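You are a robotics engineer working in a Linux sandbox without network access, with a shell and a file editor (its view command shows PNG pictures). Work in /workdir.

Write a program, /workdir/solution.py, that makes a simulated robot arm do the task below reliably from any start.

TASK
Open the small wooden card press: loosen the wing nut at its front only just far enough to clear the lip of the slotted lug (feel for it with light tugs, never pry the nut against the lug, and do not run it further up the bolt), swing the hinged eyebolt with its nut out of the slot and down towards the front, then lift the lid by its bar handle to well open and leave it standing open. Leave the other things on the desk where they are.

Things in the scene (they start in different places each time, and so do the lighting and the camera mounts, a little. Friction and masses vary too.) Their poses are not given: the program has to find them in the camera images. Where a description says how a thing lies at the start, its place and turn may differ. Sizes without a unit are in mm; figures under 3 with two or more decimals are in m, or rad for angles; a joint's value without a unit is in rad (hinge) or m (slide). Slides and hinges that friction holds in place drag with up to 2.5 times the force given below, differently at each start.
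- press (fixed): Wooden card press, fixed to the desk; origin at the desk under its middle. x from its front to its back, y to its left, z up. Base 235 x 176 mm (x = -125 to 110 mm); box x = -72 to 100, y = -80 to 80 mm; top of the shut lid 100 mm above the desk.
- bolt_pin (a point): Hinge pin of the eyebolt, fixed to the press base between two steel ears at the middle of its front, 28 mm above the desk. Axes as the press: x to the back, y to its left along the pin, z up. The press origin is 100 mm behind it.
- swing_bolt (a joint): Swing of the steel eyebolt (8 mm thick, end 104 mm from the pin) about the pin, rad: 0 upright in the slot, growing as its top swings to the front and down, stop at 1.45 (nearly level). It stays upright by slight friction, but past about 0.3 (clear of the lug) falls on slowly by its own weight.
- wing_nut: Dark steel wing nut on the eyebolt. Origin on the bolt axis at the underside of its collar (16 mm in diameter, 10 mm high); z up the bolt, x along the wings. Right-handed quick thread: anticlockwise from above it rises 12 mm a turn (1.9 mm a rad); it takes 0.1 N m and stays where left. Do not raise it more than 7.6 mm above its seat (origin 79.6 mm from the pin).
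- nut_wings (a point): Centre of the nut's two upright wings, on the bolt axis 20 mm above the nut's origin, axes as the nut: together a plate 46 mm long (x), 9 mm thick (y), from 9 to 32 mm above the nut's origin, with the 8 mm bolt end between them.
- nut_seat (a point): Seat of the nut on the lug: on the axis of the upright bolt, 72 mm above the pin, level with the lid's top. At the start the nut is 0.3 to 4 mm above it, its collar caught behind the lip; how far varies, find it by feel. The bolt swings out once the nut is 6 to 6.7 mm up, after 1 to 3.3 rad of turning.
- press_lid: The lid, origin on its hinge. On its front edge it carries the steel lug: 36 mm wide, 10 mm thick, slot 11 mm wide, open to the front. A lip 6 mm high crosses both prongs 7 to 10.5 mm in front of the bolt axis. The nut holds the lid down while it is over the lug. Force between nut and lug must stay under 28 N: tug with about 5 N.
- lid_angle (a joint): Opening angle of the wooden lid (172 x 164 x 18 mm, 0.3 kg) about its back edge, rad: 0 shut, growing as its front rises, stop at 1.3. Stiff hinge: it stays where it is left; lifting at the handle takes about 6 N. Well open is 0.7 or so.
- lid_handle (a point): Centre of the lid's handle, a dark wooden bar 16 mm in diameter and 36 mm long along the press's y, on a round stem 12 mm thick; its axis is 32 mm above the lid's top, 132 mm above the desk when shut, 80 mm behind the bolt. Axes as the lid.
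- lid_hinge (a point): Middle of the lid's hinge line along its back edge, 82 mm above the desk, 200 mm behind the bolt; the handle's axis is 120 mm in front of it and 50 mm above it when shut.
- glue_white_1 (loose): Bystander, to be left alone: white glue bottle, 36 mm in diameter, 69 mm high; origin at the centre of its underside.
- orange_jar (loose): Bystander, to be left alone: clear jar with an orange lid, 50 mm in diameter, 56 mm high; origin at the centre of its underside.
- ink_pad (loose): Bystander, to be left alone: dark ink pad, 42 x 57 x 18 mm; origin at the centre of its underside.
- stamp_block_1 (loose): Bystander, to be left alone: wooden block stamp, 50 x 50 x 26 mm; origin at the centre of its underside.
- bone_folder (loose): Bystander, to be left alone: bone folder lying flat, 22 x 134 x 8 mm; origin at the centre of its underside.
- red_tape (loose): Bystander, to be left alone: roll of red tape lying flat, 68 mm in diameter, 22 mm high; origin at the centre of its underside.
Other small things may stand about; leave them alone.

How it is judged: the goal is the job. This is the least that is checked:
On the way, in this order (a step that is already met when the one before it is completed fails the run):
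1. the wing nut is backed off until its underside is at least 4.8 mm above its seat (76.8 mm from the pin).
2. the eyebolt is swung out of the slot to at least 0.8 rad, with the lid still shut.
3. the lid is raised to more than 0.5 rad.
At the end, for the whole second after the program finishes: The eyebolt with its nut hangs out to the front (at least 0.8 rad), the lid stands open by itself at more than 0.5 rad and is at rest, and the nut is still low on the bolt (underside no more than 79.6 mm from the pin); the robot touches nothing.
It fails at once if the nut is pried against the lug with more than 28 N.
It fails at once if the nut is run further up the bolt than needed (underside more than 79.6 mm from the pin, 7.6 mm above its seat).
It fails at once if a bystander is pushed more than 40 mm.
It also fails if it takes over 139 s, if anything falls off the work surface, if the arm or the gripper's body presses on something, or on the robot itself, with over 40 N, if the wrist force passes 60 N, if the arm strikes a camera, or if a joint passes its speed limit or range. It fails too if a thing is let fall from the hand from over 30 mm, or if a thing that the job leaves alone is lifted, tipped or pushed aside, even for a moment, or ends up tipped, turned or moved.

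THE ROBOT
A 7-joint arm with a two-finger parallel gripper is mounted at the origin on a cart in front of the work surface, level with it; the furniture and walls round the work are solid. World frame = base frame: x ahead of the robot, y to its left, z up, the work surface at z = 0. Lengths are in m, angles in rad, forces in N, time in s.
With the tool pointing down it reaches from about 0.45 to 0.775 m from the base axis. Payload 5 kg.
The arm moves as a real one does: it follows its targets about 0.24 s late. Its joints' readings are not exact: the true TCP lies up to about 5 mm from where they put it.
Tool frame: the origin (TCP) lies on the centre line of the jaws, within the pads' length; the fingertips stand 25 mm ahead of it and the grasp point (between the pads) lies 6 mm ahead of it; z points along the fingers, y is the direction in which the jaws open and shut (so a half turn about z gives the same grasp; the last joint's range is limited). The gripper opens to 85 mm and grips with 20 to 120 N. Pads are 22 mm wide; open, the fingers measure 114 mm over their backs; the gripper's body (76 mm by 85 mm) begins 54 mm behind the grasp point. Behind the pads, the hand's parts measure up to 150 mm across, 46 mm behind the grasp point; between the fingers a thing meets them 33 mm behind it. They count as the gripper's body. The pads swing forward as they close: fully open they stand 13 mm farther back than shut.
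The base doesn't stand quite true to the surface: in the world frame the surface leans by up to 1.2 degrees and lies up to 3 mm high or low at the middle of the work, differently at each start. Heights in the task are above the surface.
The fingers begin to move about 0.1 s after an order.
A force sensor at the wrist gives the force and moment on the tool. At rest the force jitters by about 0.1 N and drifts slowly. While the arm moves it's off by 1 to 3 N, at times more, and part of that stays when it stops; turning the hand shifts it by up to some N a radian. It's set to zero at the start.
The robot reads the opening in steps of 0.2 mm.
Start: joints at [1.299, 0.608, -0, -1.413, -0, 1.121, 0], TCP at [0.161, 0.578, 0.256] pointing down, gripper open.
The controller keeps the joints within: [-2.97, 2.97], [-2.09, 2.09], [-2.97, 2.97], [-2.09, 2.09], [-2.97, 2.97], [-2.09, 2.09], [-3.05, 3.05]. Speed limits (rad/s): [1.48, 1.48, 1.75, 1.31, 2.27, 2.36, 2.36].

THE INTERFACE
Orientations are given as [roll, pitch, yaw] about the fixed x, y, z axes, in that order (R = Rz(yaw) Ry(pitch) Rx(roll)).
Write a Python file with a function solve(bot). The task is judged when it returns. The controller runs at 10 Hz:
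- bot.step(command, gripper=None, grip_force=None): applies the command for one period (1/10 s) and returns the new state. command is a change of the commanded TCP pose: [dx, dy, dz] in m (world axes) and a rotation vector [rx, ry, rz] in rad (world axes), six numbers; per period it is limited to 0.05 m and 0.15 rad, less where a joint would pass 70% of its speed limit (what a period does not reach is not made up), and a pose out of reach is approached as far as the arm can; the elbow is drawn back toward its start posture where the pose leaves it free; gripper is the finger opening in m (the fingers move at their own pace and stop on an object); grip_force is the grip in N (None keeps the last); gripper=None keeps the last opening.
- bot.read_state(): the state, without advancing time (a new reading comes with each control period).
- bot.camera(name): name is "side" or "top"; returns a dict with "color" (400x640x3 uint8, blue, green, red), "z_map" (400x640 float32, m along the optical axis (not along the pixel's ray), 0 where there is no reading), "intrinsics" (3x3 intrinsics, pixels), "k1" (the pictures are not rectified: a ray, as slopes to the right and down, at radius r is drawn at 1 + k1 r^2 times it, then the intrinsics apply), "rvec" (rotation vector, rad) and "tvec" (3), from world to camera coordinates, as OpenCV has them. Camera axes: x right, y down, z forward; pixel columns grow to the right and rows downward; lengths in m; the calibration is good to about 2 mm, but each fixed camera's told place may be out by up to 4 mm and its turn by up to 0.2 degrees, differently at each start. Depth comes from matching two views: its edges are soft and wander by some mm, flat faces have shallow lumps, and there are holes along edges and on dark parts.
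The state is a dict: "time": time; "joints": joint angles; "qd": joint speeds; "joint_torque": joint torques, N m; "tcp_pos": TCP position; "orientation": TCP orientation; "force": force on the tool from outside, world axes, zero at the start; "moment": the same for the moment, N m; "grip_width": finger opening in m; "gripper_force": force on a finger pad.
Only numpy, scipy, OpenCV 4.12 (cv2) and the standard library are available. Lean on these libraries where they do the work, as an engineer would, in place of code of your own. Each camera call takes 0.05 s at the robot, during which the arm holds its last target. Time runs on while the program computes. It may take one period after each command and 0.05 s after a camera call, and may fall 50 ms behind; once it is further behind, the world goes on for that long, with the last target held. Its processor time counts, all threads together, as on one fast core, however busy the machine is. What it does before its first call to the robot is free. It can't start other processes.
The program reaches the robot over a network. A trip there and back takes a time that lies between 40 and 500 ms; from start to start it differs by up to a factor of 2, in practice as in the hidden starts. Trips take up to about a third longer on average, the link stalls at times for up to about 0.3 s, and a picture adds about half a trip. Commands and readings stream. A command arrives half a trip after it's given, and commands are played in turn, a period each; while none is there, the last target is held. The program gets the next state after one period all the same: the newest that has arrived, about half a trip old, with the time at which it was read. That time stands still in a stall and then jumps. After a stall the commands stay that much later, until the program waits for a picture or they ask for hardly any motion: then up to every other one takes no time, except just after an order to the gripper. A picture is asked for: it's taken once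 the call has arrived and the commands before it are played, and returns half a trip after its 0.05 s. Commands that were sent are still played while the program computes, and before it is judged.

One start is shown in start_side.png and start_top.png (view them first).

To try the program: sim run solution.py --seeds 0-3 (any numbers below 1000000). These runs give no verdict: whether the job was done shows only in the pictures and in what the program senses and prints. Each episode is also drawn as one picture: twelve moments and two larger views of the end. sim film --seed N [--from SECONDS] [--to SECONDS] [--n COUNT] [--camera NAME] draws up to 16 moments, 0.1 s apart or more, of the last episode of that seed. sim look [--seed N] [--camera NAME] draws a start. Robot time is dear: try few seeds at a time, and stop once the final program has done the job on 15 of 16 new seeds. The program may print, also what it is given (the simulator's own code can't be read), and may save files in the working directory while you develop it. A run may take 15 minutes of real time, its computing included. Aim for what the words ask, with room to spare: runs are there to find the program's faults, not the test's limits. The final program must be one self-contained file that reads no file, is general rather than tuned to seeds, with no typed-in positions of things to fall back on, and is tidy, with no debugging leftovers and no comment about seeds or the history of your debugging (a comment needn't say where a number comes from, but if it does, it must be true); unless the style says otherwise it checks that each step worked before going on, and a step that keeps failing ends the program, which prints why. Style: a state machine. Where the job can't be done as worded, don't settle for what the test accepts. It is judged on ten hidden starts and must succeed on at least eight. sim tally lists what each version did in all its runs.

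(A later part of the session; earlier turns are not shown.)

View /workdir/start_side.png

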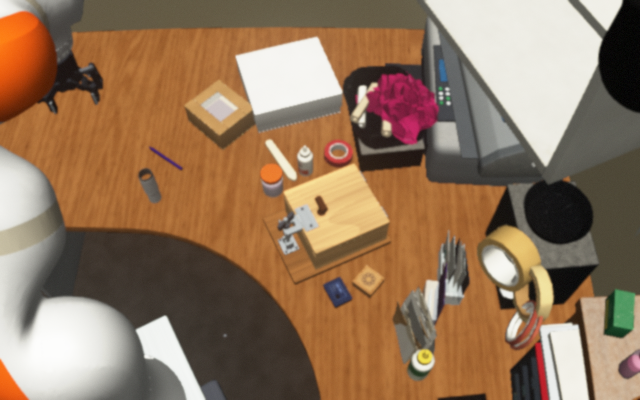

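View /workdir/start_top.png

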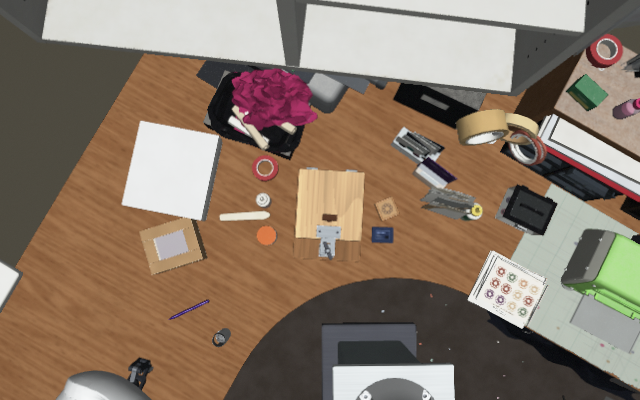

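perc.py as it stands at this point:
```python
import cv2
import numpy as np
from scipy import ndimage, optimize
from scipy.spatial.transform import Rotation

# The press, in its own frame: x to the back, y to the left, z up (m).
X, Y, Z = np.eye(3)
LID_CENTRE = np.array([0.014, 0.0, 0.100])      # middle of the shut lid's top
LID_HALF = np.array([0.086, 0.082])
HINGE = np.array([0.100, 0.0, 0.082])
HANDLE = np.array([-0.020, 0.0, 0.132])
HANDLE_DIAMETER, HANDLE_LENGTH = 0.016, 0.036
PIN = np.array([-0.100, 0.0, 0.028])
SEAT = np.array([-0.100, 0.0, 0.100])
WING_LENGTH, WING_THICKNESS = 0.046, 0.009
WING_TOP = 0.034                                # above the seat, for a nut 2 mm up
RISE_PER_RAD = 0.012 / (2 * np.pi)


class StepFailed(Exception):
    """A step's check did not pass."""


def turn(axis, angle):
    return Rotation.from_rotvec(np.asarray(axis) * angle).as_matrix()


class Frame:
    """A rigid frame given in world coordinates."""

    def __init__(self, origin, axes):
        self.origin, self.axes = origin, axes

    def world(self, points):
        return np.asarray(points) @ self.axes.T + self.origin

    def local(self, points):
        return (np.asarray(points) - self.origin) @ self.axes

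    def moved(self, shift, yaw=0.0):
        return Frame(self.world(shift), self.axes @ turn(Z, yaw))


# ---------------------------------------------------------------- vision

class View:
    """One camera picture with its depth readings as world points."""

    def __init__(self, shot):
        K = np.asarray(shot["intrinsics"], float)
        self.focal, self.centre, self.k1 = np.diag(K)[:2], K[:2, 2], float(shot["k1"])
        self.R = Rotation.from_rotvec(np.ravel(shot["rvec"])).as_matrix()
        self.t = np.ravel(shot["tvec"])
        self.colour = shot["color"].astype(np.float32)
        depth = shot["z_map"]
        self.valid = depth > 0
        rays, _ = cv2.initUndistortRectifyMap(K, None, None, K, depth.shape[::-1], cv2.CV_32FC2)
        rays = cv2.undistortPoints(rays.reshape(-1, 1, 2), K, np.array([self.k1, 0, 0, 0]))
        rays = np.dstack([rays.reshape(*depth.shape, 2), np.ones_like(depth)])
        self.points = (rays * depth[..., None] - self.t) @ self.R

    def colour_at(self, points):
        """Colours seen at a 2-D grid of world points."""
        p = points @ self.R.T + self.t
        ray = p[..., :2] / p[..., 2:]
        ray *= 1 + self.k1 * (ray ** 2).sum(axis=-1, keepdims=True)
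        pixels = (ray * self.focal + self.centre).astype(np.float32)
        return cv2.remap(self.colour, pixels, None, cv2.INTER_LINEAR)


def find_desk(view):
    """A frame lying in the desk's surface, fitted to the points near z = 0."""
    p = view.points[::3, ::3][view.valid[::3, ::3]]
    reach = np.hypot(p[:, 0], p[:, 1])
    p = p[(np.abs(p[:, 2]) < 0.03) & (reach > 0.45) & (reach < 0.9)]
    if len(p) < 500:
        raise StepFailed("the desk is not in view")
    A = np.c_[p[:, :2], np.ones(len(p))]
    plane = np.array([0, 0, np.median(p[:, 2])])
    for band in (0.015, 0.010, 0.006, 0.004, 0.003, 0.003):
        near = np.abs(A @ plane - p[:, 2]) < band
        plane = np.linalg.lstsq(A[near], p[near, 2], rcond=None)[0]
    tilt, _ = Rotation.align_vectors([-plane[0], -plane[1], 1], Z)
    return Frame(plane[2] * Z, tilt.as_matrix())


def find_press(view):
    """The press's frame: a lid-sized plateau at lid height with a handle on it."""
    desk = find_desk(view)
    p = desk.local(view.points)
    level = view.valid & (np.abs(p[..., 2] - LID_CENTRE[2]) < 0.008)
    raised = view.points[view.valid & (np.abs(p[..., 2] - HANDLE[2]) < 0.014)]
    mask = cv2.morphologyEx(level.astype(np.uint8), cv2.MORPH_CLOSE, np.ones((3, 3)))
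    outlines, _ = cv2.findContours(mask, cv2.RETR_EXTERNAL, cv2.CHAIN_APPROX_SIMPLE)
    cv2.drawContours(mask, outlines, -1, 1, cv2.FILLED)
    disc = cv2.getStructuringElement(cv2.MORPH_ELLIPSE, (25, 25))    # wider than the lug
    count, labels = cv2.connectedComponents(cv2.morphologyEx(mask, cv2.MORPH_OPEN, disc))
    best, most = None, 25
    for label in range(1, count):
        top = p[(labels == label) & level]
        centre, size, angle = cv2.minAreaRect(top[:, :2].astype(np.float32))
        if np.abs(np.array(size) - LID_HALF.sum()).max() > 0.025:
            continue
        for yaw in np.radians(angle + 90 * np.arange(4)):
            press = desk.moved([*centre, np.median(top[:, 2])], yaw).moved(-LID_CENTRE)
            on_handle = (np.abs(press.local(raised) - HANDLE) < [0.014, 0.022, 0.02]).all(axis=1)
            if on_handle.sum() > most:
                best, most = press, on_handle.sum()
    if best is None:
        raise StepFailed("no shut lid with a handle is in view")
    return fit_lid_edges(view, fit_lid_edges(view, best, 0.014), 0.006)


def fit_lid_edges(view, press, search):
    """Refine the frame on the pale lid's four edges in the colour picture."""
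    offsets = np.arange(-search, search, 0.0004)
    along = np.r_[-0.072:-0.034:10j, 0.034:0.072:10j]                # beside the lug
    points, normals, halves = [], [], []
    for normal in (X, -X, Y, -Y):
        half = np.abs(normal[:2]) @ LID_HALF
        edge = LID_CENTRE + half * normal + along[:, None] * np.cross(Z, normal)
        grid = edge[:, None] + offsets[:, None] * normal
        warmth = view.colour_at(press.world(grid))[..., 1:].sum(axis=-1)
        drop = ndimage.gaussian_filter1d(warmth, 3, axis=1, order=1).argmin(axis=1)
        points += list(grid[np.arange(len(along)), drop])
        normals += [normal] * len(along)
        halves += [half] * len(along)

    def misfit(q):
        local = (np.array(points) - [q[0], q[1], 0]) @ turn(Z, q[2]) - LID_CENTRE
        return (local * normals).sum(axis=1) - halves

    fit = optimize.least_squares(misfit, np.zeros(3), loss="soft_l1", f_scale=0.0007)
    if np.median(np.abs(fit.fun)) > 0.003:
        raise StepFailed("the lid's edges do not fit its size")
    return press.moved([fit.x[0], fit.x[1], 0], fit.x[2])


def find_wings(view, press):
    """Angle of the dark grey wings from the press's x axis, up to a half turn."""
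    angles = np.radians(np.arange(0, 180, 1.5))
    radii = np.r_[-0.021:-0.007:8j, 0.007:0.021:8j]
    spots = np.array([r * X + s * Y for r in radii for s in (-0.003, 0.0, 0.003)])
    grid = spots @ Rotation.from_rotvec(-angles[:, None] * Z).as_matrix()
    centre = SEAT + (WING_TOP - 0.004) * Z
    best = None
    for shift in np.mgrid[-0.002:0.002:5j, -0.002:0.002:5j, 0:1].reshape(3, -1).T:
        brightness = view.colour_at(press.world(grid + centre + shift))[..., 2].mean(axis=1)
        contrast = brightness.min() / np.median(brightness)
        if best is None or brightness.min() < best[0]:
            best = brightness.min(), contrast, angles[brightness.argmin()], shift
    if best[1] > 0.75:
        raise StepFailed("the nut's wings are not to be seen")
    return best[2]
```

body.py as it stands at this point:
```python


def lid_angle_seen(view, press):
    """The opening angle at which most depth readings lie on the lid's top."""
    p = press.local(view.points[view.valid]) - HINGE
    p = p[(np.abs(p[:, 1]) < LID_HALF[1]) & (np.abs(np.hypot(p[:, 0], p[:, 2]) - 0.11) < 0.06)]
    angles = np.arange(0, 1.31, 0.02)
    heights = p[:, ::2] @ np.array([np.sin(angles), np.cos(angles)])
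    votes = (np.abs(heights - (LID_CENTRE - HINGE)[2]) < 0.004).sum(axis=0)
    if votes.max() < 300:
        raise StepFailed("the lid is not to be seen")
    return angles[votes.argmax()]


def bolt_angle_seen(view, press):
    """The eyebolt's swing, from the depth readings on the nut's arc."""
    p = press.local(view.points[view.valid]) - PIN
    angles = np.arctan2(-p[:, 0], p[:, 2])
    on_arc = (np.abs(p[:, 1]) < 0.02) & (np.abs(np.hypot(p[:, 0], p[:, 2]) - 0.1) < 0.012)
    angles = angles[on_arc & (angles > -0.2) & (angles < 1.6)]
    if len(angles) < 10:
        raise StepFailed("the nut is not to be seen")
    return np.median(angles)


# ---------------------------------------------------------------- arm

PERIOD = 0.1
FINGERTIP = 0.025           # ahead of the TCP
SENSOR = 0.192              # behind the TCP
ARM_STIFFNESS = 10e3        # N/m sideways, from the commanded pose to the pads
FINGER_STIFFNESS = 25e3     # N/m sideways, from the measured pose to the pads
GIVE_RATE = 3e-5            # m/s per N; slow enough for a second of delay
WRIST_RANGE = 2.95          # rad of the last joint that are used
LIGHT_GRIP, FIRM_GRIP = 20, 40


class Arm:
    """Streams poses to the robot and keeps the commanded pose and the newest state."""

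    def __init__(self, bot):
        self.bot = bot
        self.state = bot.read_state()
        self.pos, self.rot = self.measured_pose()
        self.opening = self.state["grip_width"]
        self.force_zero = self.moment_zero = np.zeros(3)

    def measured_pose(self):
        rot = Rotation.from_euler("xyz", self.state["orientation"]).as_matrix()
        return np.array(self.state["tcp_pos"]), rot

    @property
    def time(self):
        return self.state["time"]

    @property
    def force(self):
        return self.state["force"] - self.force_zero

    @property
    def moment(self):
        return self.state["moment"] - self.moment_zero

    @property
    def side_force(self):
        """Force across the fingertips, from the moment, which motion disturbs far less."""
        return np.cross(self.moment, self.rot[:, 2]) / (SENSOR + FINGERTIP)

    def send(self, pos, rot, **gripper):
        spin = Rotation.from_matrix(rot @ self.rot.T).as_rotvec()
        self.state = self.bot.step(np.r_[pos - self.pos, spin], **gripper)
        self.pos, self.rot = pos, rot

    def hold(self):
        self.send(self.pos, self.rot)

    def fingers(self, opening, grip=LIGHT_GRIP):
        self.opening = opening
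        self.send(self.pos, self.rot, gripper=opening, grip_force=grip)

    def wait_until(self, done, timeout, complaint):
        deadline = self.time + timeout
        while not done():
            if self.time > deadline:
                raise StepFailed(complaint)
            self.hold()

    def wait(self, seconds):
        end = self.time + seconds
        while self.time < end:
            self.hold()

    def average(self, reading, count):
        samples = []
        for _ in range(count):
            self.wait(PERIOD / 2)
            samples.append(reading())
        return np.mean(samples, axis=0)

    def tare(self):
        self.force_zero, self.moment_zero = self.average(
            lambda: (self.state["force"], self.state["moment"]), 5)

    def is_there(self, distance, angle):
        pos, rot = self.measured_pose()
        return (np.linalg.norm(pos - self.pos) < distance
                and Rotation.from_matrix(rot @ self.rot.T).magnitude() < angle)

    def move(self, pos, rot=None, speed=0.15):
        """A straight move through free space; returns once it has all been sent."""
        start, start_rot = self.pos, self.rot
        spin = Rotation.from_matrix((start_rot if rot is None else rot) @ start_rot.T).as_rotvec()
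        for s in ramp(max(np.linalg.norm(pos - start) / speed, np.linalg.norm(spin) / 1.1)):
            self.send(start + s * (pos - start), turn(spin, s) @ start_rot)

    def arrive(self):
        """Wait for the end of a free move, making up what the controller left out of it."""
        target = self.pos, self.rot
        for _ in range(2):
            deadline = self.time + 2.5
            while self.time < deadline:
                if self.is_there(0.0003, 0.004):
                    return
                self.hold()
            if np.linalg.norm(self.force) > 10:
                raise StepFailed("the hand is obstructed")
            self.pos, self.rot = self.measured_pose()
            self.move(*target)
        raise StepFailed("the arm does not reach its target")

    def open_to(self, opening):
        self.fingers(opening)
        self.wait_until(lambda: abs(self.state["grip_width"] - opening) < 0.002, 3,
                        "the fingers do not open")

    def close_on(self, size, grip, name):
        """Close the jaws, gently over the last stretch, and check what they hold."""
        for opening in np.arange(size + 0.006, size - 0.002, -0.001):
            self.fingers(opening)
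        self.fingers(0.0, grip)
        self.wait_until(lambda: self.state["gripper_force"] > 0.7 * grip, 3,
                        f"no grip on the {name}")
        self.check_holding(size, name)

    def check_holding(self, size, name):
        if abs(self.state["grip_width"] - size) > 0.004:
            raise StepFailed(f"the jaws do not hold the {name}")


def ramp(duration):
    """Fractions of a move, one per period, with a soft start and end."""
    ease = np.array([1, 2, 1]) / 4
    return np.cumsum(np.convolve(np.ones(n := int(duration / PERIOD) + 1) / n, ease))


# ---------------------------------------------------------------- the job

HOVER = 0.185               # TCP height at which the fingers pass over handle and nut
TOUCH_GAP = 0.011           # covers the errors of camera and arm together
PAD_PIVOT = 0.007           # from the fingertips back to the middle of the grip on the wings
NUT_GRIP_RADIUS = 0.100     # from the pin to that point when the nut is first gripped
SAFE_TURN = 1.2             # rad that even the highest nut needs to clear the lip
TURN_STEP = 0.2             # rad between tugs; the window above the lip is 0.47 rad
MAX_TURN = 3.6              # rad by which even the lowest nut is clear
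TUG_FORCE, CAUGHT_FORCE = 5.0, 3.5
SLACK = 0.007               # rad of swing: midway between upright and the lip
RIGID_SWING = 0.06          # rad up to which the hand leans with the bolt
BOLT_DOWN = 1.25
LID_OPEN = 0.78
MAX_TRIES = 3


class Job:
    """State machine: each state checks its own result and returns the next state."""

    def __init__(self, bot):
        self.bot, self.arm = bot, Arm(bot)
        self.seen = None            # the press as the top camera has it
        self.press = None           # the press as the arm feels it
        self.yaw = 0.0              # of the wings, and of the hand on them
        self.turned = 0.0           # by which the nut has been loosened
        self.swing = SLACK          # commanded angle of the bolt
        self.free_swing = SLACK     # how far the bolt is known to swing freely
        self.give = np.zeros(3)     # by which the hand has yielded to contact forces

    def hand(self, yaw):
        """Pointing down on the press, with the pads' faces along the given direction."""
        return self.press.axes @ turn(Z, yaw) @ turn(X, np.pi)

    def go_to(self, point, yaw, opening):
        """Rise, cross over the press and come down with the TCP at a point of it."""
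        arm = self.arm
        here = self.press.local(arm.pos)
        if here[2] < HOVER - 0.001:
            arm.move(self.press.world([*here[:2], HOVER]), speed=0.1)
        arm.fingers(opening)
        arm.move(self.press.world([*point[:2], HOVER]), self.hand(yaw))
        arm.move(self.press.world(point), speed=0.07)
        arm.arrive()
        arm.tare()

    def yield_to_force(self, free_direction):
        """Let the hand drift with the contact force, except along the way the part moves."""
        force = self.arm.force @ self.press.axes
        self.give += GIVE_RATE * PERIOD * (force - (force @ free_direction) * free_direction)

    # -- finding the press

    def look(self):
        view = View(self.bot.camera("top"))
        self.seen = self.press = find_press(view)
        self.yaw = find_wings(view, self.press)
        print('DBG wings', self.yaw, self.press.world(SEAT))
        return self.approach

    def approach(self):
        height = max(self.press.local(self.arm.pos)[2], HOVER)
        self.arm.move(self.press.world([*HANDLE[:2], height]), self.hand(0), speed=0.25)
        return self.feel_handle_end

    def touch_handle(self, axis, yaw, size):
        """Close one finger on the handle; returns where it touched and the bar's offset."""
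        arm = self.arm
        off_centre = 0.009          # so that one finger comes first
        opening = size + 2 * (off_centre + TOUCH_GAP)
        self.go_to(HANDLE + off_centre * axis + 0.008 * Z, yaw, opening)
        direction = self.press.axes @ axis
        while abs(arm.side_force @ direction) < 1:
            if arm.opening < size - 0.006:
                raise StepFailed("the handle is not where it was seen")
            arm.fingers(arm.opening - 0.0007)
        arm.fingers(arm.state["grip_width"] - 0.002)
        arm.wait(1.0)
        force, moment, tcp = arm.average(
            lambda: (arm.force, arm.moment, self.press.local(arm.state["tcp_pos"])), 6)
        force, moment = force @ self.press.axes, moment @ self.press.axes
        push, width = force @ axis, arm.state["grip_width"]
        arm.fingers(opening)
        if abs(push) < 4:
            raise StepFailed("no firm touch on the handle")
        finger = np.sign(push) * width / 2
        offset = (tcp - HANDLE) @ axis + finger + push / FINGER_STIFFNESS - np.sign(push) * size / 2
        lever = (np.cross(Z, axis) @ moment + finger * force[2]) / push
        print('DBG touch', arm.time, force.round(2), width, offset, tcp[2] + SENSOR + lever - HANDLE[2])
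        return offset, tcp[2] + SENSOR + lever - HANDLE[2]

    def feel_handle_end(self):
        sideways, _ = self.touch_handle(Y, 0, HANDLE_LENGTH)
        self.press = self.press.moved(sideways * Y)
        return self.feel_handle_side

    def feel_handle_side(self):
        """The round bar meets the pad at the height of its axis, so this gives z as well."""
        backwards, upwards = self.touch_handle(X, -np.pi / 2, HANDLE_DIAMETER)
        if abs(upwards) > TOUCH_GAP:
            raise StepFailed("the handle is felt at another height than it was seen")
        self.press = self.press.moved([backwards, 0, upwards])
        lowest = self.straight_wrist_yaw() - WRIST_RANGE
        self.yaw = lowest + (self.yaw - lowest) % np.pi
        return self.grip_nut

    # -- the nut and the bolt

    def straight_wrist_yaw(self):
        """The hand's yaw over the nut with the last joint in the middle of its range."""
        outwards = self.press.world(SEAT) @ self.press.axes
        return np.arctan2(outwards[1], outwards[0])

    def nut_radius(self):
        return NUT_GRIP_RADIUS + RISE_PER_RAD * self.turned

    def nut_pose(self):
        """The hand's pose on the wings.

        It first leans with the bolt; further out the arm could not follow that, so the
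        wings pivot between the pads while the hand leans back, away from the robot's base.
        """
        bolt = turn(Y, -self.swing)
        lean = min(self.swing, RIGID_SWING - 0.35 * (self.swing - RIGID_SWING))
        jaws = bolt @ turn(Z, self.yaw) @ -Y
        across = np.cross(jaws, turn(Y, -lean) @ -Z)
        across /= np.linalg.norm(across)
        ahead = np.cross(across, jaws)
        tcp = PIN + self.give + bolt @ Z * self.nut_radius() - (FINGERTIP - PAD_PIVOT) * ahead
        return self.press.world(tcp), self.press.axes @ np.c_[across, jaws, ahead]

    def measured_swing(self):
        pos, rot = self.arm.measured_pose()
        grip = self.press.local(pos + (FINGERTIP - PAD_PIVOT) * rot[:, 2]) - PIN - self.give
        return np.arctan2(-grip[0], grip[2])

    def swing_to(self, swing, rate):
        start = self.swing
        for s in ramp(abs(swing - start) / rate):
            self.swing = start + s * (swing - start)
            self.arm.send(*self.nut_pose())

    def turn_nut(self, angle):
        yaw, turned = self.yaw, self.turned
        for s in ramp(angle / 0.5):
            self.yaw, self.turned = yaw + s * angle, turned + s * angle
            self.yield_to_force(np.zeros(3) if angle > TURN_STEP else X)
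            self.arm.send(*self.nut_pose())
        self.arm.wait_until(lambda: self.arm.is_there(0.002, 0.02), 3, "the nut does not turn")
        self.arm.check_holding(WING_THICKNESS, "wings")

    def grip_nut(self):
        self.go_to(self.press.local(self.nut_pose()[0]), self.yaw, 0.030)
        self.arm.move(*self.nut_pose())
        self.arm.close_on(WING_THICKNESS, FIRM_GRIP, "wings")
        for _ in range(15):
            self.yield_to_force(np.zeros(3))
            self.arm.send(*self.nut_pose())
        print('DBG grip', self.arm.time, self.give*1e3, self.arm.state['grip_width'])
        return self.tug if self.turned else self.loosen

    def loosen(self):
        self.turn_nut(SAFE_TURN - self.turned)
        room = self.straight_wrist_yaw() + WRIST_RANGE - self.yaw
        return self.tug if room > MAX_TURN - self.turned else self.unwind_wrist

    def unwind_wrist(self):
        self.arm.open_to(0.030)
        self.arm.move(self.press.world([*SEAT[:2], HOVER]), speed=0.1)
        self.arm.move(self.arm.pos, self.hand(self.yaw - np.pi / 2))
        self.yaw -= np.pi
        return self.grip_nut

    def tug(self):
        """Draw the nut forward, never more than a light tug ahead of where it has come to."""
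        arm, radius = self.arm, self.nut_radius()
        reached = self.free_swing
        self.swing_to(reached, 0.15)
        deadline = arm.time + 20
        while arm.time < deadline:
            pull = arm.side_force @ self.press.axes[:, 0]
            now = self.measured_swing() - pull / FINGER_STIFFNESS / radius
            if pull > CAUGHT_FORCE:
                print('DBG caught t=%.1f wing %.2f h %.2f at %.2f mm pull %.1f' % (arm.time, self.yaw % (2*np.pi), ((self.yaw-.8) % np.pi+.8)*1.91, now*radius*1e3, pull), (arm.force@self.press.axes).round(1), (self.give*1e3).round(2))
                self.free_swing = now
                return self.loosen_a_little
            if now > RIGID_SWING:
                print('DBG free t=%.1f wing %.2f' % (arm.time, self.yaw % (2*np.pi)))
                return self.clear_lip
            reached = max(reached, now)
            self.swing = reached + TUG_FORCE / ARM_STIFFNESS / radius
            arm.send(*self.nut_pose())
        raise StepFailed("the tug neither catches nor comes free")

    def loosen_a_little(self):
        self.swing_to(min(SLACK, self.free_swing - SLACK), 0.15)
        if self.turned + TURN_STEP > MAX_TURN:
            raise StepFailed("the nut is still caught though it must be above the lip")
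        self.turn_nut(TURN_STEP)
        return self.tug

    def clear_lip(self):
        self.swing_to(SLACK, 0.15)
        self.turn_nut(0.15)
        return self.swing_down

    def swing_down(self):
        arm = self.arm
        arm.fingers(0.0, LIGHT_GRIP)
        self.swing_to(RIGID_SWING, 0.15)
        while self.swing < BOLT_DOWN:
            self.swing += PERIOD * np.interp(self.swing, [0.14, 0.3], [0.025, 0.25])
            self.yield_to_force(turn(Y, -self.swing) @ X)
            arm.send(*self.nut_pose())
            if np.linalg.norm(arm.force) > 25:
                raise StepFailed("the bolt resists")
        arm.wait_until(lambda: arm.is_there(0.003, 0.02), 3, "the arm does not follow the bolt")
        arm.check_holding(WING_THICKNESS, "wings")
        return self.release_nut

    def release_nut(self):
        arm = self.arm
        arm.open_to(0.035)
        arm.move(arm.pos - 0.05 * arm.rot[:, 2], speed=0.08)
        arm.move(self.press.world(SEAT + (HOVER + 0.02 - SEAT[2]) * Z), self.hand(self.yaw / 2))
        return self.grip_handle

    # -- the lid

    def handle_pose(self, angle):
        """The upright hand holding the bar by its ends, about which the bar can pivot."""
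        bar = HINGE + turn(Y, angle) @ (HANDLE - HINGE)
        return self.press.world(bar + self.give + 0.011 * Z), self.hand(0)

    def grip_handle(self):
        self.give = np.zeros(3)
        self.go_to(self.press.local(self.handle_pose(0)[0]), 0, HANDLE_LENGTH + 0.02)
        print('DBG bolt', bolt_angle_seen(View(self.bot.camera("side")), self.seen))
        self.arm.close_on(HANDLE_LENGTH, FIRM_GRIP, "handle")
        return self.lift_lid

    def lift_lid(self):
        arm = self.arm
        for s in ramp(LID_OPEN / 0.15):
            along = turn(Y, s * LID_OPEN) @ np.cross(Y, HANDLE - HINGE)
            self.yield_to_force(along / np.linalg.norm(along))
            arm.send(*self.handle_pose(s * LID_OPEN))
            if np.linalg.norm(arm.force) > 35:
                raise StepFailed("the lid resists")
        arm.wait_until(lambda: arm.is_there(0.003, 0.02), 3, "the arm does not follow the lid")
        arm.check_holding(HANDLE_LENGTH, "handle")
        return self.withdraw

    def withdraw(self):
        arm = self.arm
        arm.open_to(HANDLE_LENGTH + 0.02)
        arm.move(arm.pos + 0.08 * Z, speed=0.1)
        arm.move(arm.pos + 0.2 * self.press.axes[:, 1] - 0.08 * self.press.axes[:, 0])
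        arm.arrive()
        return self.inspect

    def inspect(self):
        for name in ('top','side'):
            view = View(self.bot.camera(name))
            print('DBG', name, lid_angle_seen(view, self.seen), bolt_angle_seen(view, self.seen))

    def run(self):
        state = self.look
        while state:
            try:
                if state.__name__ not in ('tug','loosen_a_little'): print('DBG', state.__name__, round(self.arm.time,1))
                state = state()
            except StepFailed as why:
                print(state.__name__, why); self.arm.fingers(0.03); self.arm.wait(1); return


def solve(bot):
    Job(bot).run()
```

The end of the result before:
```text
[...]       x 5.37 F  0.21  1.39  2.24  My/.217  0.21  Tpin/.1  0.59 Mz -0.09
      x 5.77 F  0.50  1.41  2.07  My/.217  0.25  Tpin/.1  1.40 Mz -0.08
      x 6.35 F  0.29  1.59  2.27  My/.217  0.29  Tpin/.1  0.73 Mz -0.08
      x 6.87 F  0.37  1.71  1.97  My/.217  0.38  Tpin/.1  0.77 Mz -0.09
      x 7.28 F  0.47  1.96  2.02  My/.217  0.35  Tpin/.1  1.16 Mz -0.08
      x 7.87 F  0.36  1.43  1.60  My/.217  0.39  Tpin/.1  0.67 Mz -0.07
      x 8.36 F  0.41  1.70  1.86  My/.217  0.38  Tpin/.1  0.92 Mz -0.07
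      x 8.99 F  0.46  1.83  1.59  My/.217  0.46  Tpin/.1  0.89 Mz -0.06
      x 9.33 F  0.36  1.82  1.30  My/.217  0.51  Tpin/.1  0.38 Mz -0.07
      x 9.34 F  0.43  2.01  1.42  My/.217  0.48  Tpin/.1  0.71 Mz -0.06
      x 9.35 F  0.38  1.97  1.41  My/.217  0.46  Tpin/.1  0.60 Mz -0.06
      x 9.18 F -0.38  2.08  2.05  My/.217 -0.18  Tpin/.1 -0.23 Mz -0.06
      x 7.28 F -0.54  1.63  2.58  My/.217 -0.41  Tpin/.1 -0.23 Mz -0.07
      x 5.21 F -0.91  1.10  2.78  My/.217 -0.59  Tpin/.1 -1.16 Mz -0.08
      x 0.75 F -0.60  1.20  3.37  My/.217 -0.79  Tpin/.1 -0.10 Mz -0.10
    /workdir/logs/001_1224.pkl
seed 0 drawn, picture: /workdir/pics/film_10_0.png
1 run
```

```bash
cd /workdir; python - <<'E'
perc=open('perc.py').read(); body=open('body.py').read()
head='''"""Open the card press: loosen the wing nut by feel, swing the eyebolt down, lift the lid.

The top camera finds the press and the nut's wings. Two finger touches on the lid's handle
then take out the errors of camera and arm. The nut is loosened in small steps with a light
tug after each, carried down on its bolt, and the lid is raised by the ends of its handle.
"""
from collections import Counter

'''
perc=perc.replace('''    best = None
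    for shift in np.mgrid[-0.002:0.002:5j, -0.002:0.002:5j, 0:1].reshape(3, -1).T:
        brightness = view.colour_at(press.world(grid + centre + shift))[..., 2].mean(axis=1)
        contrast = brightness.min() / np.median(brightness)
        if best is None or brightness.min() < best[0]:
            best = brightness.min(), contrast, angles[brightness.argmin()], shift
    if best[1] > 0.75:
        raise StepFailed("the nut's wings are not to be seen")
    return best[2]
''','''    shifts = np.mgrid[-0.002:0.002:5j, -0.002:0.002:5j, 0:1].reshape(3, -1).T
    red = np.array([view.colour_at(press.world(grid + centre + shift))[..., 2].mean(axis=1)
                    for shift in shifts])
    if red.min() > 0.8 * np.median(red):
        raise StepFailed("the nut's wings are not to be seen")
    return angles[red.min(axis=0).argmin()]
''').replace('warmth','brightness')
vis=body[:body.index('# ---------------------------------------------------------------- arm')]
rest='''# ---------------------------------------------------------------- arm

PERIOD = 0.1
FINGERTIP = 0.025           # ahead of the TCP
SENSOR = 0.192              # behind the TCP
FINGER_STIFFNESS = 25e3     # N/m sideways, between the measured pose and a pad
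GIVE_RATE = 3e-5            # m/s per N; slow enough for a second of delay
WRIST_RANGE = 2.95          # rad of the last joint that are used, either way
LIGHT_GRIP, FIRM_GRIP = 20, 40


def ramp(duration):
    """Fractions of a move, one per period, with a soft start and end."""
    periods = int(duration / PERIOD) + 1
    return np.cumsum(np.convolve(np.full(periods, 1 / periods), [0.25, 0.5, 0.25]))


'''
arm=body[body.index('class Arm:'):body.index('def ramp(')]
arm=arm.replace('''    @property
    def moment(self):''','''    @property
    def width(self):
        return self.state["grip_width"]

    @property
    def moment(self):''').replace('abs(self.state["grip_width"]','abs(self.width').replace('self.opening = self.state["grip_width"]','self.opening = self.width')
arm=arm.replace('''        """Close the jaws, gently over the last stretch, and check what they hold."""''','''        """Close the jaws, slowly over the last stretch, and check what they hold."""''')
arm=arm.replace('''        if abs(self.width - size) > 0.004:''','''        if abs(self.width - size) > 0.003 or self.state["gripper_force"] < 2:''')
job='''# ---------------------------------------------------------------- the job

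HOVER = 0.185               # TCP height at which the fingers pass over handle and nut
TOUCH_GAP = 0.011           # covers the errors of camera and arm together
NUT_OPENING = 0.030
HANDLE_OPENING = HANDLE_LENGTH + 0.020
PAD_PIVOT = 0.007           # from the fingertips back to the middle of the grip on the wings
NUT_GRIP_RADIUS = 0.100     # from the pin to that point before the nut is turned

FIRST_TURN = 1.2            # rad; leaves even the highest nut short of swinging freely
TURN_STEP = 0.2             # rad between tugs
LAST_TURN = 0.3             # rad from sliding onto the lip to passing over all of it
MAX_TURN = 3.6              # rad by which even the lowest nut must have come free
TUG_FORCE = 5.0             # N that a tug builds up to at most
CAUGHT_FORCE = 2.2          # N above the slack reading that mean the lip is in the way
TUG_STIFFNESS = 4.5e3       # N/m of the gripped nut against the lip

# Angles of the bolt and the lid (rad).
SLACK = 0.007               # midway between upright and the collar meeting the lip
TUG_SWING = 0.06            # end of a tug, with the collar well onto the lip
PAST_LUG = 0.45
BOLT_DOWN = 1.2
LID_OPEN = 0.78

MAX_TRIES = 3


class Job:
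    """State machine: each state checks its own result and returns the next state."""

    def __init__(self, bot):
        self.bot, self.arm = bot, Arm(bot)
        self.home = self.arm.measured_pose()
        self.seen = None            # the press as the camera has it
        self.press = None           # the press as the arm feels it
        self.give = np.zeros(3)     # by which the hand has yielded to contact forces
        self.yaw = 0.0              # of the wings, and of the hand on them
        self.turned = 0.0           # by which the nut has been loosened
        self.needed_turn = None     # known once a tug has gone through
        self.swing = SLACK          # commanded angle of the bolt
        self.free_swing = SLACK     # how far the bolt is known to swing freely
        self.lid = 0.0              # angle of the lid

    def run(self):
        state, failures = self.look, Counter()
        while state is not None:
            try:
                state = state()
            except StepFailed as why:
                name = state.__name__
                failures[name] += 1
                print(f"{name} failed (try {failures[name]} of {MAX_TRIES}): {why}")
                if failures[name] == MAX_TRIES:
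                    print(f"Giving up in {name}: {why}")
                    self.let_go()
                    return
                state = self.recovery_from(state)
        print("The press is open.")

    def recovery_from(self, state):
        if state in (self.feel_handle_end, self.feel_handle_side):
            return self.back_to_start
        if state == self.swing_down and self.swing > PAST_LUG:
            return self.release_nut
        if state in (self.grip_nut, self.loosen, self.tug, self.loosen_a_little,
                     self.clear_lip, self.swing_down):
            return self.drop_grip_on_nut
        if state in (self.grip_handle, self.lift_lid, self.check_lid):
            return self.find_lid_again
        return state

    # -- motions shared by the states

    def hand(self, yaw):
        """Pointing down on the press, with the pads' faces along the given direction."""
        return self.press.axes @ turn(Z, yaw) @ turn(X, np.pi)

    def go_to(self, point, yaw, opening):
        """Rise, cross over the press and come down with the TCP at a point of it."""
        arm = self.arm
        here, height = self.press.local(arm.pos), max(HOVER, point[2] + 0.035)
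        if here[2] < height:
            arm.move(self.press.world([*here[:2], height]), speed=0.1)
        arm.fingers(opening)
        arm.move(self.press.world([*point[:2], height]), self.hand(yaw))
        arm.move(self.press.world(point), speed=0.07)
        arm.arrive()
        arm.tare()

    def let_go(self):
        """Open the jaws and draw them back from whatever is between them."""
        arm = self.arm
        arm.fingers(min(arm.width + 0.020, 0.085))
        arm.wait(0.5)
        arm.move(arm.pos - 0.05 * arm.rot[:, 2], speed=0.08)

    def yield_to_force(self, travel=np.zeros(3)):
        """Let the hand drift with the contact force, except along the part's travel."""
        force = self.arm.force @ self.press.axes
        self.give += GIVE_RATE * PERIOD * (force - (force @ travel) * travel)

    # -- finding the press

    def look(self):
        view = View(self.bot.camera("top"))
        self.seen = self.press = find_press(view)
        self.yaw = find_wings(view, self.press)
        return self.approach

    def approach(self):
        height = max(self.press.local(self.arm.pos)[2], HOVER)
        self.arm.move(self.press.world([*HANDLE[:2], height]), self.hand(0), speed=0.25)
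        return self.feel_handle_end

    def back_to_start(self):
        self.let_go()
        self.arm.move(np.r_[self.arm.pos[:2], self.home[0][2]], self.hand(0))
        self.arm.move(*self.home, speed=0.25)
        self.arm.arrive()
        return self.look

    def touch_handle(self, axis, yaw, size):
        """Close one finger on the handle.

        Returns the handle's offset along the axis, and the height of the contact as the
        lever arm of the force gives it.
        """
        arm = self.arm
        off_centre = 0.009          # so that one finger comes first
        opening = size + 2 * (off_centre + TOUCH_GAP)
        self.go_to(HANDLE + off_centre * axis + 0.008 * Z, yaw, opening)
        unloaded = [np.zeros((2, 3))]
        while abs(arm.side_force @ self.press.axes @ axis) < 1:
            if arm.opening < size - 0.006:
                raise StepFailed("the handle is not where it was seen")
            unloaded.append((arm.force, arm.moment))
            arm.fingers(arm.opening - 0.0007)
        arm.fingers(arm.width - 0.002)
        arm.wait(1.0)
        loaded = arm.average(lambda: (arm.force, arm.moment), 6)
        force, moment = (loaded - np.median(unloaded[-12:], axis=0)) @ self.press.axes
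        tcp, push = self.press.local(arm.measured_pose()[0]), force @ axis
        finger = np.sign(push) * arm.width / 2
        arm.open_to(opening)
        if abs(push) < 4:
            raise StepFailed("no firm touch on the handle")
        surface = (tcp - HANDLE) @ axis + finger + push / FINGER_STIFFNESS
        lever = (np.cross(Z, axis) @ moment + finger * force[2]) / push
        return surface - np.sign(push) * size / 2, tcp[2] + SENSOR + lever

    def feel_handle_end(self):
        offset, _ = self.touch_handle(Y, 0, HANDLE_LENGTH)
        self.press = self.press.moved(offset * Y)
        return self.feel_handle_side

    def feel_handle_side(self):
        """The round bar meets the pad at the height of its axis, so this gives z as well."""
        offset, height = self.touch_handle(X, -np.pi / 2, HANDLE_DIAMETER)
        if abs(height - HANDLE[2]) > TOUCH_GAP:
            raise StepFailed("the handle is felt at another height than it was seen")
        self.press = self.press.moved([offset, 0, height - HANDLE[2]])
        lowest = self.straight_wrist_yaw() - WRIST_RANGE
        self.yaw = lowest + (self.yaw - lowest) % np.pi
        return self.grip_nut

    # -- the nut and the bolt

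    def straight_wrist_yaw(self):
        """The hand's yaw over the nut with the last joint in the middle of its range."""
        outwards = self.press.world(SEAT) @ self.press.axes
        return np.arctan2(outwards[1], outwards[0])

    def grip_radius(self):
        return NUT_GRIP_RADIUS + RISE_PER_RAD * self.turned

    def nut_pose(self):
        """The hand's pose on the wings.

        In a tug it leans with the bolt. Further out the arm could not follow that, so the
        wings pivot between the pads while the hand leans back, away from the robot's base.
        """
        bolt = turn(Y, -self.swing)
        lean = min(self.swing, TUG_SWING - 0.35 * (self.swing - TUG_SWING))
        jaws = bolt @ turn(Z, self.yaw) @ -Y
        across = np.cross(jaws, turn(Y, -lean) @ -Z)
        across /= np.linalg.norm(across)
        ahead = np.cross(across, jaws)
        tcp = PIN + self.give + bolt @ Z * self.grip_radius() - (FINGERTIP - PAD_PIVOT) * ahead
        return self.press.world(tcp), self.press.axes @ np.c_[across, jaws, ahead]

    def measured_swing(self):
        pos, rot = self.arm.measured_pose()
        grip = self.press.local(pos + (FINGERTIP - PAD_PIVOT) * rot[:, 2]) - PIN - self.give
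        return np.arctan2(-grip[0], grip[2])

    def pull(self):
        """The force with which the nut holds the fingers back."""
        return self.arm.side_force @ self.press.axes[:, 0]

    def swing_to(self, swing):
        start = self.swing
        for s in ramp(abs(swing - start) / 0.1):
            self.swing = start + s * (swing - start)
            self.arm.send(*self.nut_pose())

    def turn_nut_to(self, turned):
        """Turn the nut on the upright bolt, rising with its thread."""
        arm, start, yaw = self.arm, self.turned, self.yaw
        for s in ramp((turned - start) / 0.5):
            self.turned, self.yaw = start + s * (turned - start), yaw + s * (turned - start)
            self.yield_to_force()
            arm.send(*self.nut_pose())
            if np.linalg.norm(arm.side_force) > 15:
                raise StepFailed("the hand is not centred on the nut")
        arm.wait_until(lambda: arm.is_there(0.002, 0.015), 3, "the nut does not turn")
        arm.check_holding(WING_THICKNESS, "wings")

    def grip_nut(self):
        self.go_to(self.press.local(self.nut_pose()[0]), self.yaw, NUT_OPENING)
        self.arm.move(*self.nut_pose())
        self.arm.close_on(WING_THICKNESS, FIRM_GRIP, "wings")
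        for _ in range(15):
            self.yield_to_force()
            self.arm.send(*self.nut_pose())
        return self.loosen

    def drop_grip_on_nut(self):
        self.swing_to(SLACK)
        self.let_go()
        return self.grip_nut

    def loosen(self):
        if self.turned < FIRST_TURN - 0.01:
            self.turn_nut_to(FIRST_TURN)
        room = self.straight_wrist_yaw() + WRIST_RANGE - self.yaw
        return self.tug if room > MAX_TURN + LAST_TURN - self.turned else self.unwind_wrist

    def unwind_wrist(self):
        """Let go, to take the wings again with the hand half a turn back."""
        self.let_go()
        self.arm.move(self.arm.pos, self.hand(self.yaw - np.pi / 2))
        self.yaw -= np.pi
        return self.grip_nut

    def tug(self):
        """Draw the nut forward, never more than a light tug ahead of where it has come to.

        That bounds the force however late the readings are.
        """
        arm, stiffness = self.arm, TUG_STIFFNESS * self.grip_radius()
        slack_pull = arm.average(self.pull, 2)
        if abs(slack_pull) > 4:
            raise StepFailed("the nut is not slack before the tug")
        self.swing_to(self.free_swing)
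        deadline = arm.time + 10
        while arm.time < deadline:
            pull, swing = self.pull() - slack_pull, self.measured_swing()
            self.free_swing = max(self.free_swing, swing - max(pull, 0) / stiffness)
            if pull > CAUGHT_FORCE:
                return self.loosen_a_little
            if swing > TUG_SWING - 0.003:
                self.needed_turn = self.needed_turn or self.turned + LAST_TURN
                return self.clear_lip
            self.swing = min(self.free_swing + TUG_FORCE / stiffness, TUG_SWING)
            arm.send(*self.nut_pose())
        raise StepFailed("the tug neither catches nor goes through")

    def loosen_a_little(self):
        self.swing_to(SLACK)
        if self.needed_turn or self.turned + TURN_STEP > MAX_TURN + 0.01:
            raise StepFailed("the nut is still caught though it must be above the lip")
        self.turn_nut_to(self.turned + TURN_STEP)
        return self.tug

    def clear_lip(self):
        """The collar dips as the bolt leans, so it needs a little more to pass untouched."""
        self.swing_to(SLACK)
        self.turn_nut_to(self.needed_turn)
        return self.swing_down

    def swing_down(self):
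        arm = self.arm
        arm.fingers(arm.width + 0.0006)         # an easy grip, in which the wings can pivot
        self.swing_to(TUG_SWING)
        while self.swing < BOLT_DOWN:
            self.swing += PERIOD * np.interp(self.swing, [0.14, 0.3], [0.025, 0.25])
            self.yield_to_force(turn(Y, -self.swing) @ X)
            arm.send(*self.nut_pose())
            if np.linalg.norm(arm.force) > 25 or (self.swing < 0.2 and self.pull() > 9):
                raise StepFailed("the bolt resists the swing")
        arm.wait_until(lambda: arm.is_there(0.003, 0.02), 3, "the arm does not follow the bolt")
        return self.release_nut

    def release_nut(self):
        self.let_go()
        self.arm.move(self.press.world([*SEAT[:2], HOVER + 0.02]), self.hand(self.yaw / 2))
        self.arm.move(self.press.world([*HANDLE[:2], HOVER]), self.hand(0))
        return self.check_bolt

    def check_bolt(self):
        self.arm.wait(0.5)
        angle = bolt_angle_seen(View(self.bot.camera("side")), self.seen)
        if angle < 1.0:
            raise StepFailed(f"the bolt stands at only {angle:.2f} rad")
        print(f"Nut loosened by {self.turned:.2f} rad; the bolt hangs at {angle:.2f} rad.")
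        return self.grip_handle

    # -- the lid

    def handle_pose(self):
        """The upright hand holding the bar by its ends, about which the bar can pivot."""
        bar = HINGE + turn(Y, self.lid) @ (HANDLE - HINGE)
        return self.press.world(bar + self.give + 0.011 * Z), self.hand(0)

    def grip_handle(self):
        self.give = np.zeros(3)
        self.go_to(self.press.local(self.handle_pose()[0]), 0, HANDLE_OPENING)
        self.arm.close_on(HANDLE_LENGTH, FIRM_GRIP, "handle")
        return self.lift_lid

    def lift_lid(self):
        arm, start = self.arm, self.lid
        for s in ramp(abs(LID_OPEN - start) / 0.15):
            self.lid = start + s * (LID_OPEN - start)
            travel = turn(Y, self.lid) @ np.cross(Y, HANDLE - HINGE)
            self.yield_to_force(travel / np.linalg.norm(travel))
            arm.send(*self.handle_pose())
            if np.linalg.norm(arm.force) > 35:
                raise StepFailed("the lid resists")
        arm.wait_until(lambda: arm.is_there(0.002, 0.02), 3, "the arm does not follow the lid")
        arm.check_holding(HANDLE_LENGTH, "handle")
        return self.withdraw

    def withdraw(self):
        self.let_go()
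        self.arm.move(self.arm.pos + 0.03 * Z)
        self.arm.arrive()
        return self.check_lid

    def check_lid(self):
        angle = lid_angle_seen(View(self.bot.camera("side")), self.seen)
        if angle < LID_OPEN - 0.18:
            raise StepFailed(f"the lid stands at only {angle:.2f} rad")
        print(f"The lid stands at {angle:.2f} rad.")
        return None

    def find_lid_again(self):
        self.let_go()
        self.lid = lid_angle_seen(View(self.bot.camera("side")), self.seen)
        return self.grip_handle


def solve(bot):
    Job(bot).run()
'''
open('solution.py','w').write(head+perc+vis+rest+arm+job)
E
cat > dbg.py <<'E'

def _wrap(name):
    f=getattr(Job,name)
    def g(self):
        i=len(LOG); r=f(self); S=[l[2] for l in LOG[i:]] or [self.arm.state]
        a=(self.yaw-1.0)%np.pi+1.0
        pk=max(np.linalg.norm(s['force']) for s in S)
        if name=='look': print('  wings %.2f r %.3f'%(self.yaw,np.hypot(*self.press.world(SEAT)[:2])))
        elif name=='tug':
            P=[-((s['moment']-self.arm.moment_zero)@self.press.axes)[1]/.217 for s in S]
            print('  t%.0f tug a=%.2f slack %.1f rise %.1f x %.1f Fy %.1f'%(self.arm.time,a,P[1],max(P)-P[1],self.measured_swing()*100,(self.arm.force@self.press.axes)[1]))
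        elif name=='loosen_a_little':
            P=[-((s['moment']-self.arm.moment_zero)@self.press.axes)[1]/.217 for s in S]
            if max(P)-P[-1]>5: print('     peak %.1f'%(max(P)-P[-1]))
        elif name=='feel_handle_side': print('  t%.0f offset'%self.arm.time,(self.seen.local(self.press.origin)*1e3).round(1),'peak %.0f'%pk)
        else:
            extra=''
            if name=='swing_down':
                P=[-((s['moment']-self.arm.moment_zero)@self.press.axes)[1]/.217 for s in S[:48]]
                extra='FINAL h=%.2f lip pull %.1f pad %.0f..%.0f q4 %.2f'%(a*1.91,max(P),min(s['gripper_force'] for s in S),max(s['gripper_force'] for s in S[15:]),min(s['joints'][3] for s in S))
            if name in('loosen','clear_lip'): extra='Mz %.2f'%(self.arm.moment[2])
            print('  t%.0f %s peak %.0f give'%(self.arm.time,name,pk),(self.give*1e3).round(1),extra)
        return r
    g.__name__=name; setattr(Job,name,g)
for _n in 'look feel_handle_side grip_nut loosen unwind_wrist tug loosen_a_little clear_lip swing_down lift_lid'.split(): _wrap(_n)
E
cat solution.py dbg.py logwrap.py > exp.py; sim run exp.py --seeds 1-3
```

```text
seed 1: ran (88.03 s, 0.05 s of it while the program computed)
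  peaks (forces smoothed over 0.04 s; joint_speed as a share of its limit): {'wrist_N': 22.25, 'joint_speed': 0.4}
  printed:
      wings 1.07 r 0.457
      t22 offset [ 3.5 -7.7 -2.6] peak 23
      t29 grip_nut peak 5 give [-0.  -0.   0.1] 
      t32 loosen peak 2 give [ 0.  -0.1  0.2] Mz -0.09
      t34 tug a=2.27 slack 1.3 rise 2.2 x 2.1 Fy -0.5
      t37 tug a=2.47 slack 0.9 rise 2.6 x 2.1 Fy 0.3
      t40 tug a=2.67 slack 0.8 rise 2.3 x 2.1 Fy 0.9
      t46 tug a=2.87 slack 0.9 rise 2.1 x 3.7 Fy 1.5
      t51 tug a=3.07 slack 0.8 rise 2.2 x 4.8 Fy 2.3
      t56 tug a=3.27 slack 0.9 rise 1.1 x 5.7 Fy 2.9
      t58 clear_lip peak 5 give [0.2 0.1 0.2] Mz -0.11
      t68 swing_down peak 13 give [-0.3  0.1  0.4] FINAL h=6.83 lip pull 3.5 pad 21..38 q4 -2.03
    Nut loosened by 2.50 rad; the bolt hangs at 1.38 rad.
      t83 lift_lid peak 14 give [ 0.4 -0.1 -0.5] 
    The lid stands at 0.74 rad.
    The press is open.
    /workdir/logs/002_1257.pkl
seed 2: ran (110.79 s)
  peaks (forces smoothed over 0.04 s; joint_speed as a share of its limit): {'wrist_N': 23.61, 'joint_speed': 0.41}
  printed:
      wings 0.37 r 0.489
      t22 offset [ 0.3 -4.4 -5.1] peak 22
      t31 grip_nut peak 6 give [-0.1  0.   0.2] 
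      t34 loosen peak 4 give [-0.   0.   0.2] Mz -0.11
      t37 unwind_wrist peak 3 give [-0.   0.   0.2] 
      t45 grip_nut peak 4 give [-0.  -0.   0.3] 
      t45 loosen peak 1 give [-0.  -0.   0.3] Mz -0.11
      t48 tug a=1.57 slack 0.3 rise 2.6 x 2.5 Fy -0.2
      t51 tug a=1.77 slack 0.4 rise 2.6 x 2.3 Fy -0.4
      t54 tug a=1.97 slack 0.4 rise 2.9 x 2.4 Fy -0.6
      t57 tug a=2.17 slack 0.5 rise 3.0 x 2.3 Fy 0.0
      t60 tug a=2.37 slack 0.5 rise 2.8 x 2.2 Fy 0.5
      t63 tug a=2.57 slack 0.6 rise 2.2 x 2.2 Fy 0.9
      t66 tug a=2.77 slack 0.5 rise 2.7 x 2.5 Fy 1.6
      t73 tug a=2.97 slack 0.5 rise 2.4 x 4.6 Fy 2.3
      t78 tug a=3.17 slack 0.5 rise 1.8 x 5.7 Fy 3.2
      t81 clear_lip peak 4 give [0.2 0.2 0.3] Mz -0.10
      t91 swing_down peak 12 give [-0.2  0.3  0.6] FINAL h=6.62 lip pull 3.2 pad 20..37 q4 -1.93
    Nut loosened by 3.10 rad; the bolt hangs at 1.41 rad.
      t106 lift_lid peak 14 give [ 0.4 -0.2 -0.5] 
    The lid stands at 0.70 rad.
    The press is open.
    /workdir/logs/003_1258.pkl
seed 3: ran (134.02 s)
  peaks (forces smoothed over 0.04 s; joint_speed as a share of its limit): {'wrist_N': 27.18, 'joint_speed': 0.4}
  printed:
      wings 0.21 r 0.448
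      t25 offset [ 3.1  0.2 -7.7] peak 28
      t33 grip_nut peak 8 give [-0.1  0.2  0.2] 
      t36 loosen peak 4 give [-0.1  0.2  0.2] Mz -0.13
      t40 unwind_wrist peak 4 give [-0.1  0.2  0.2] 
      t47 grip_nut peak 4 give [-0.1  0.2  0.3] 
      t47 loosen peak 1 give [-0.1  0.2  0.3] Mz -0.11
      t49 tug a=1.41 slack 0.5 rise 2.4 x 2.4 Fy 0.1
      t52 tug a=1.61 slack 0.7 rise 2.9 x 2.4 Fy -0.3
      t55 tug a=1.81 slack 0.9 rise 2.7 x 2.3 Fy -0.6
      t59 tug a=2.01 slack 1.0 rise 3.3 x 2.3 Fy -0.6
      t62 tug a=2.21 slack 1.3 rise 3.3 x 2.3 Fy 0.2
      t65 tug a=2.41 slack 1.4 rise 2.3 x 2.1 Fy 1.0
      t68 tug a=2.61 slack 1.8 rise 2.4 x 2.2 Fy 1.6
      t72 tug a=2.81 slack 1.6 rise 2.4 x 2.3 Fy 2.4
      t78 tug a=3.01 slack 1.8 rise 2.2 x 4.3 Fy 3.5
    tug failed (try 1 of 3): the tug neither catches nor goes through
      t99 grip_nut peak 6 give [0.3 0.5 0.4] 
      t99 loosen peak 3 give [0.3 0.5 0.4] Mz -0.08
      t101 tug a=3.21 slack -0.0 rise 1.6 x 5.7 Fy 3.2
      t104 clear_lip peak 4 give [0.3 0.5 0.4] Mz -0.10
      t114 swing_down peak 12 give [-0.1  0.9  0.6] FINAL h=6.70 lip pull 3.6 pad 20..37 q4 -2.09
    Nut loosened by 3.30 rad; the bolt hangs at 1.42 rad.
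      t129 lift_lid peak 13 give [ 0.3 -0.3 -0.4] 
    The lid stands at 0.72 rad.
    The press is open.
    /workdir/logs/004_1259.pkl
seed 1 drawn, picture: /workdir/pics/film_13_1.png
seed 2 drawn, picture: /workdir/pics/film_13_2.png
seed 3 drawn, picture: /workdir/pics/film_13_3.png
3 run
```

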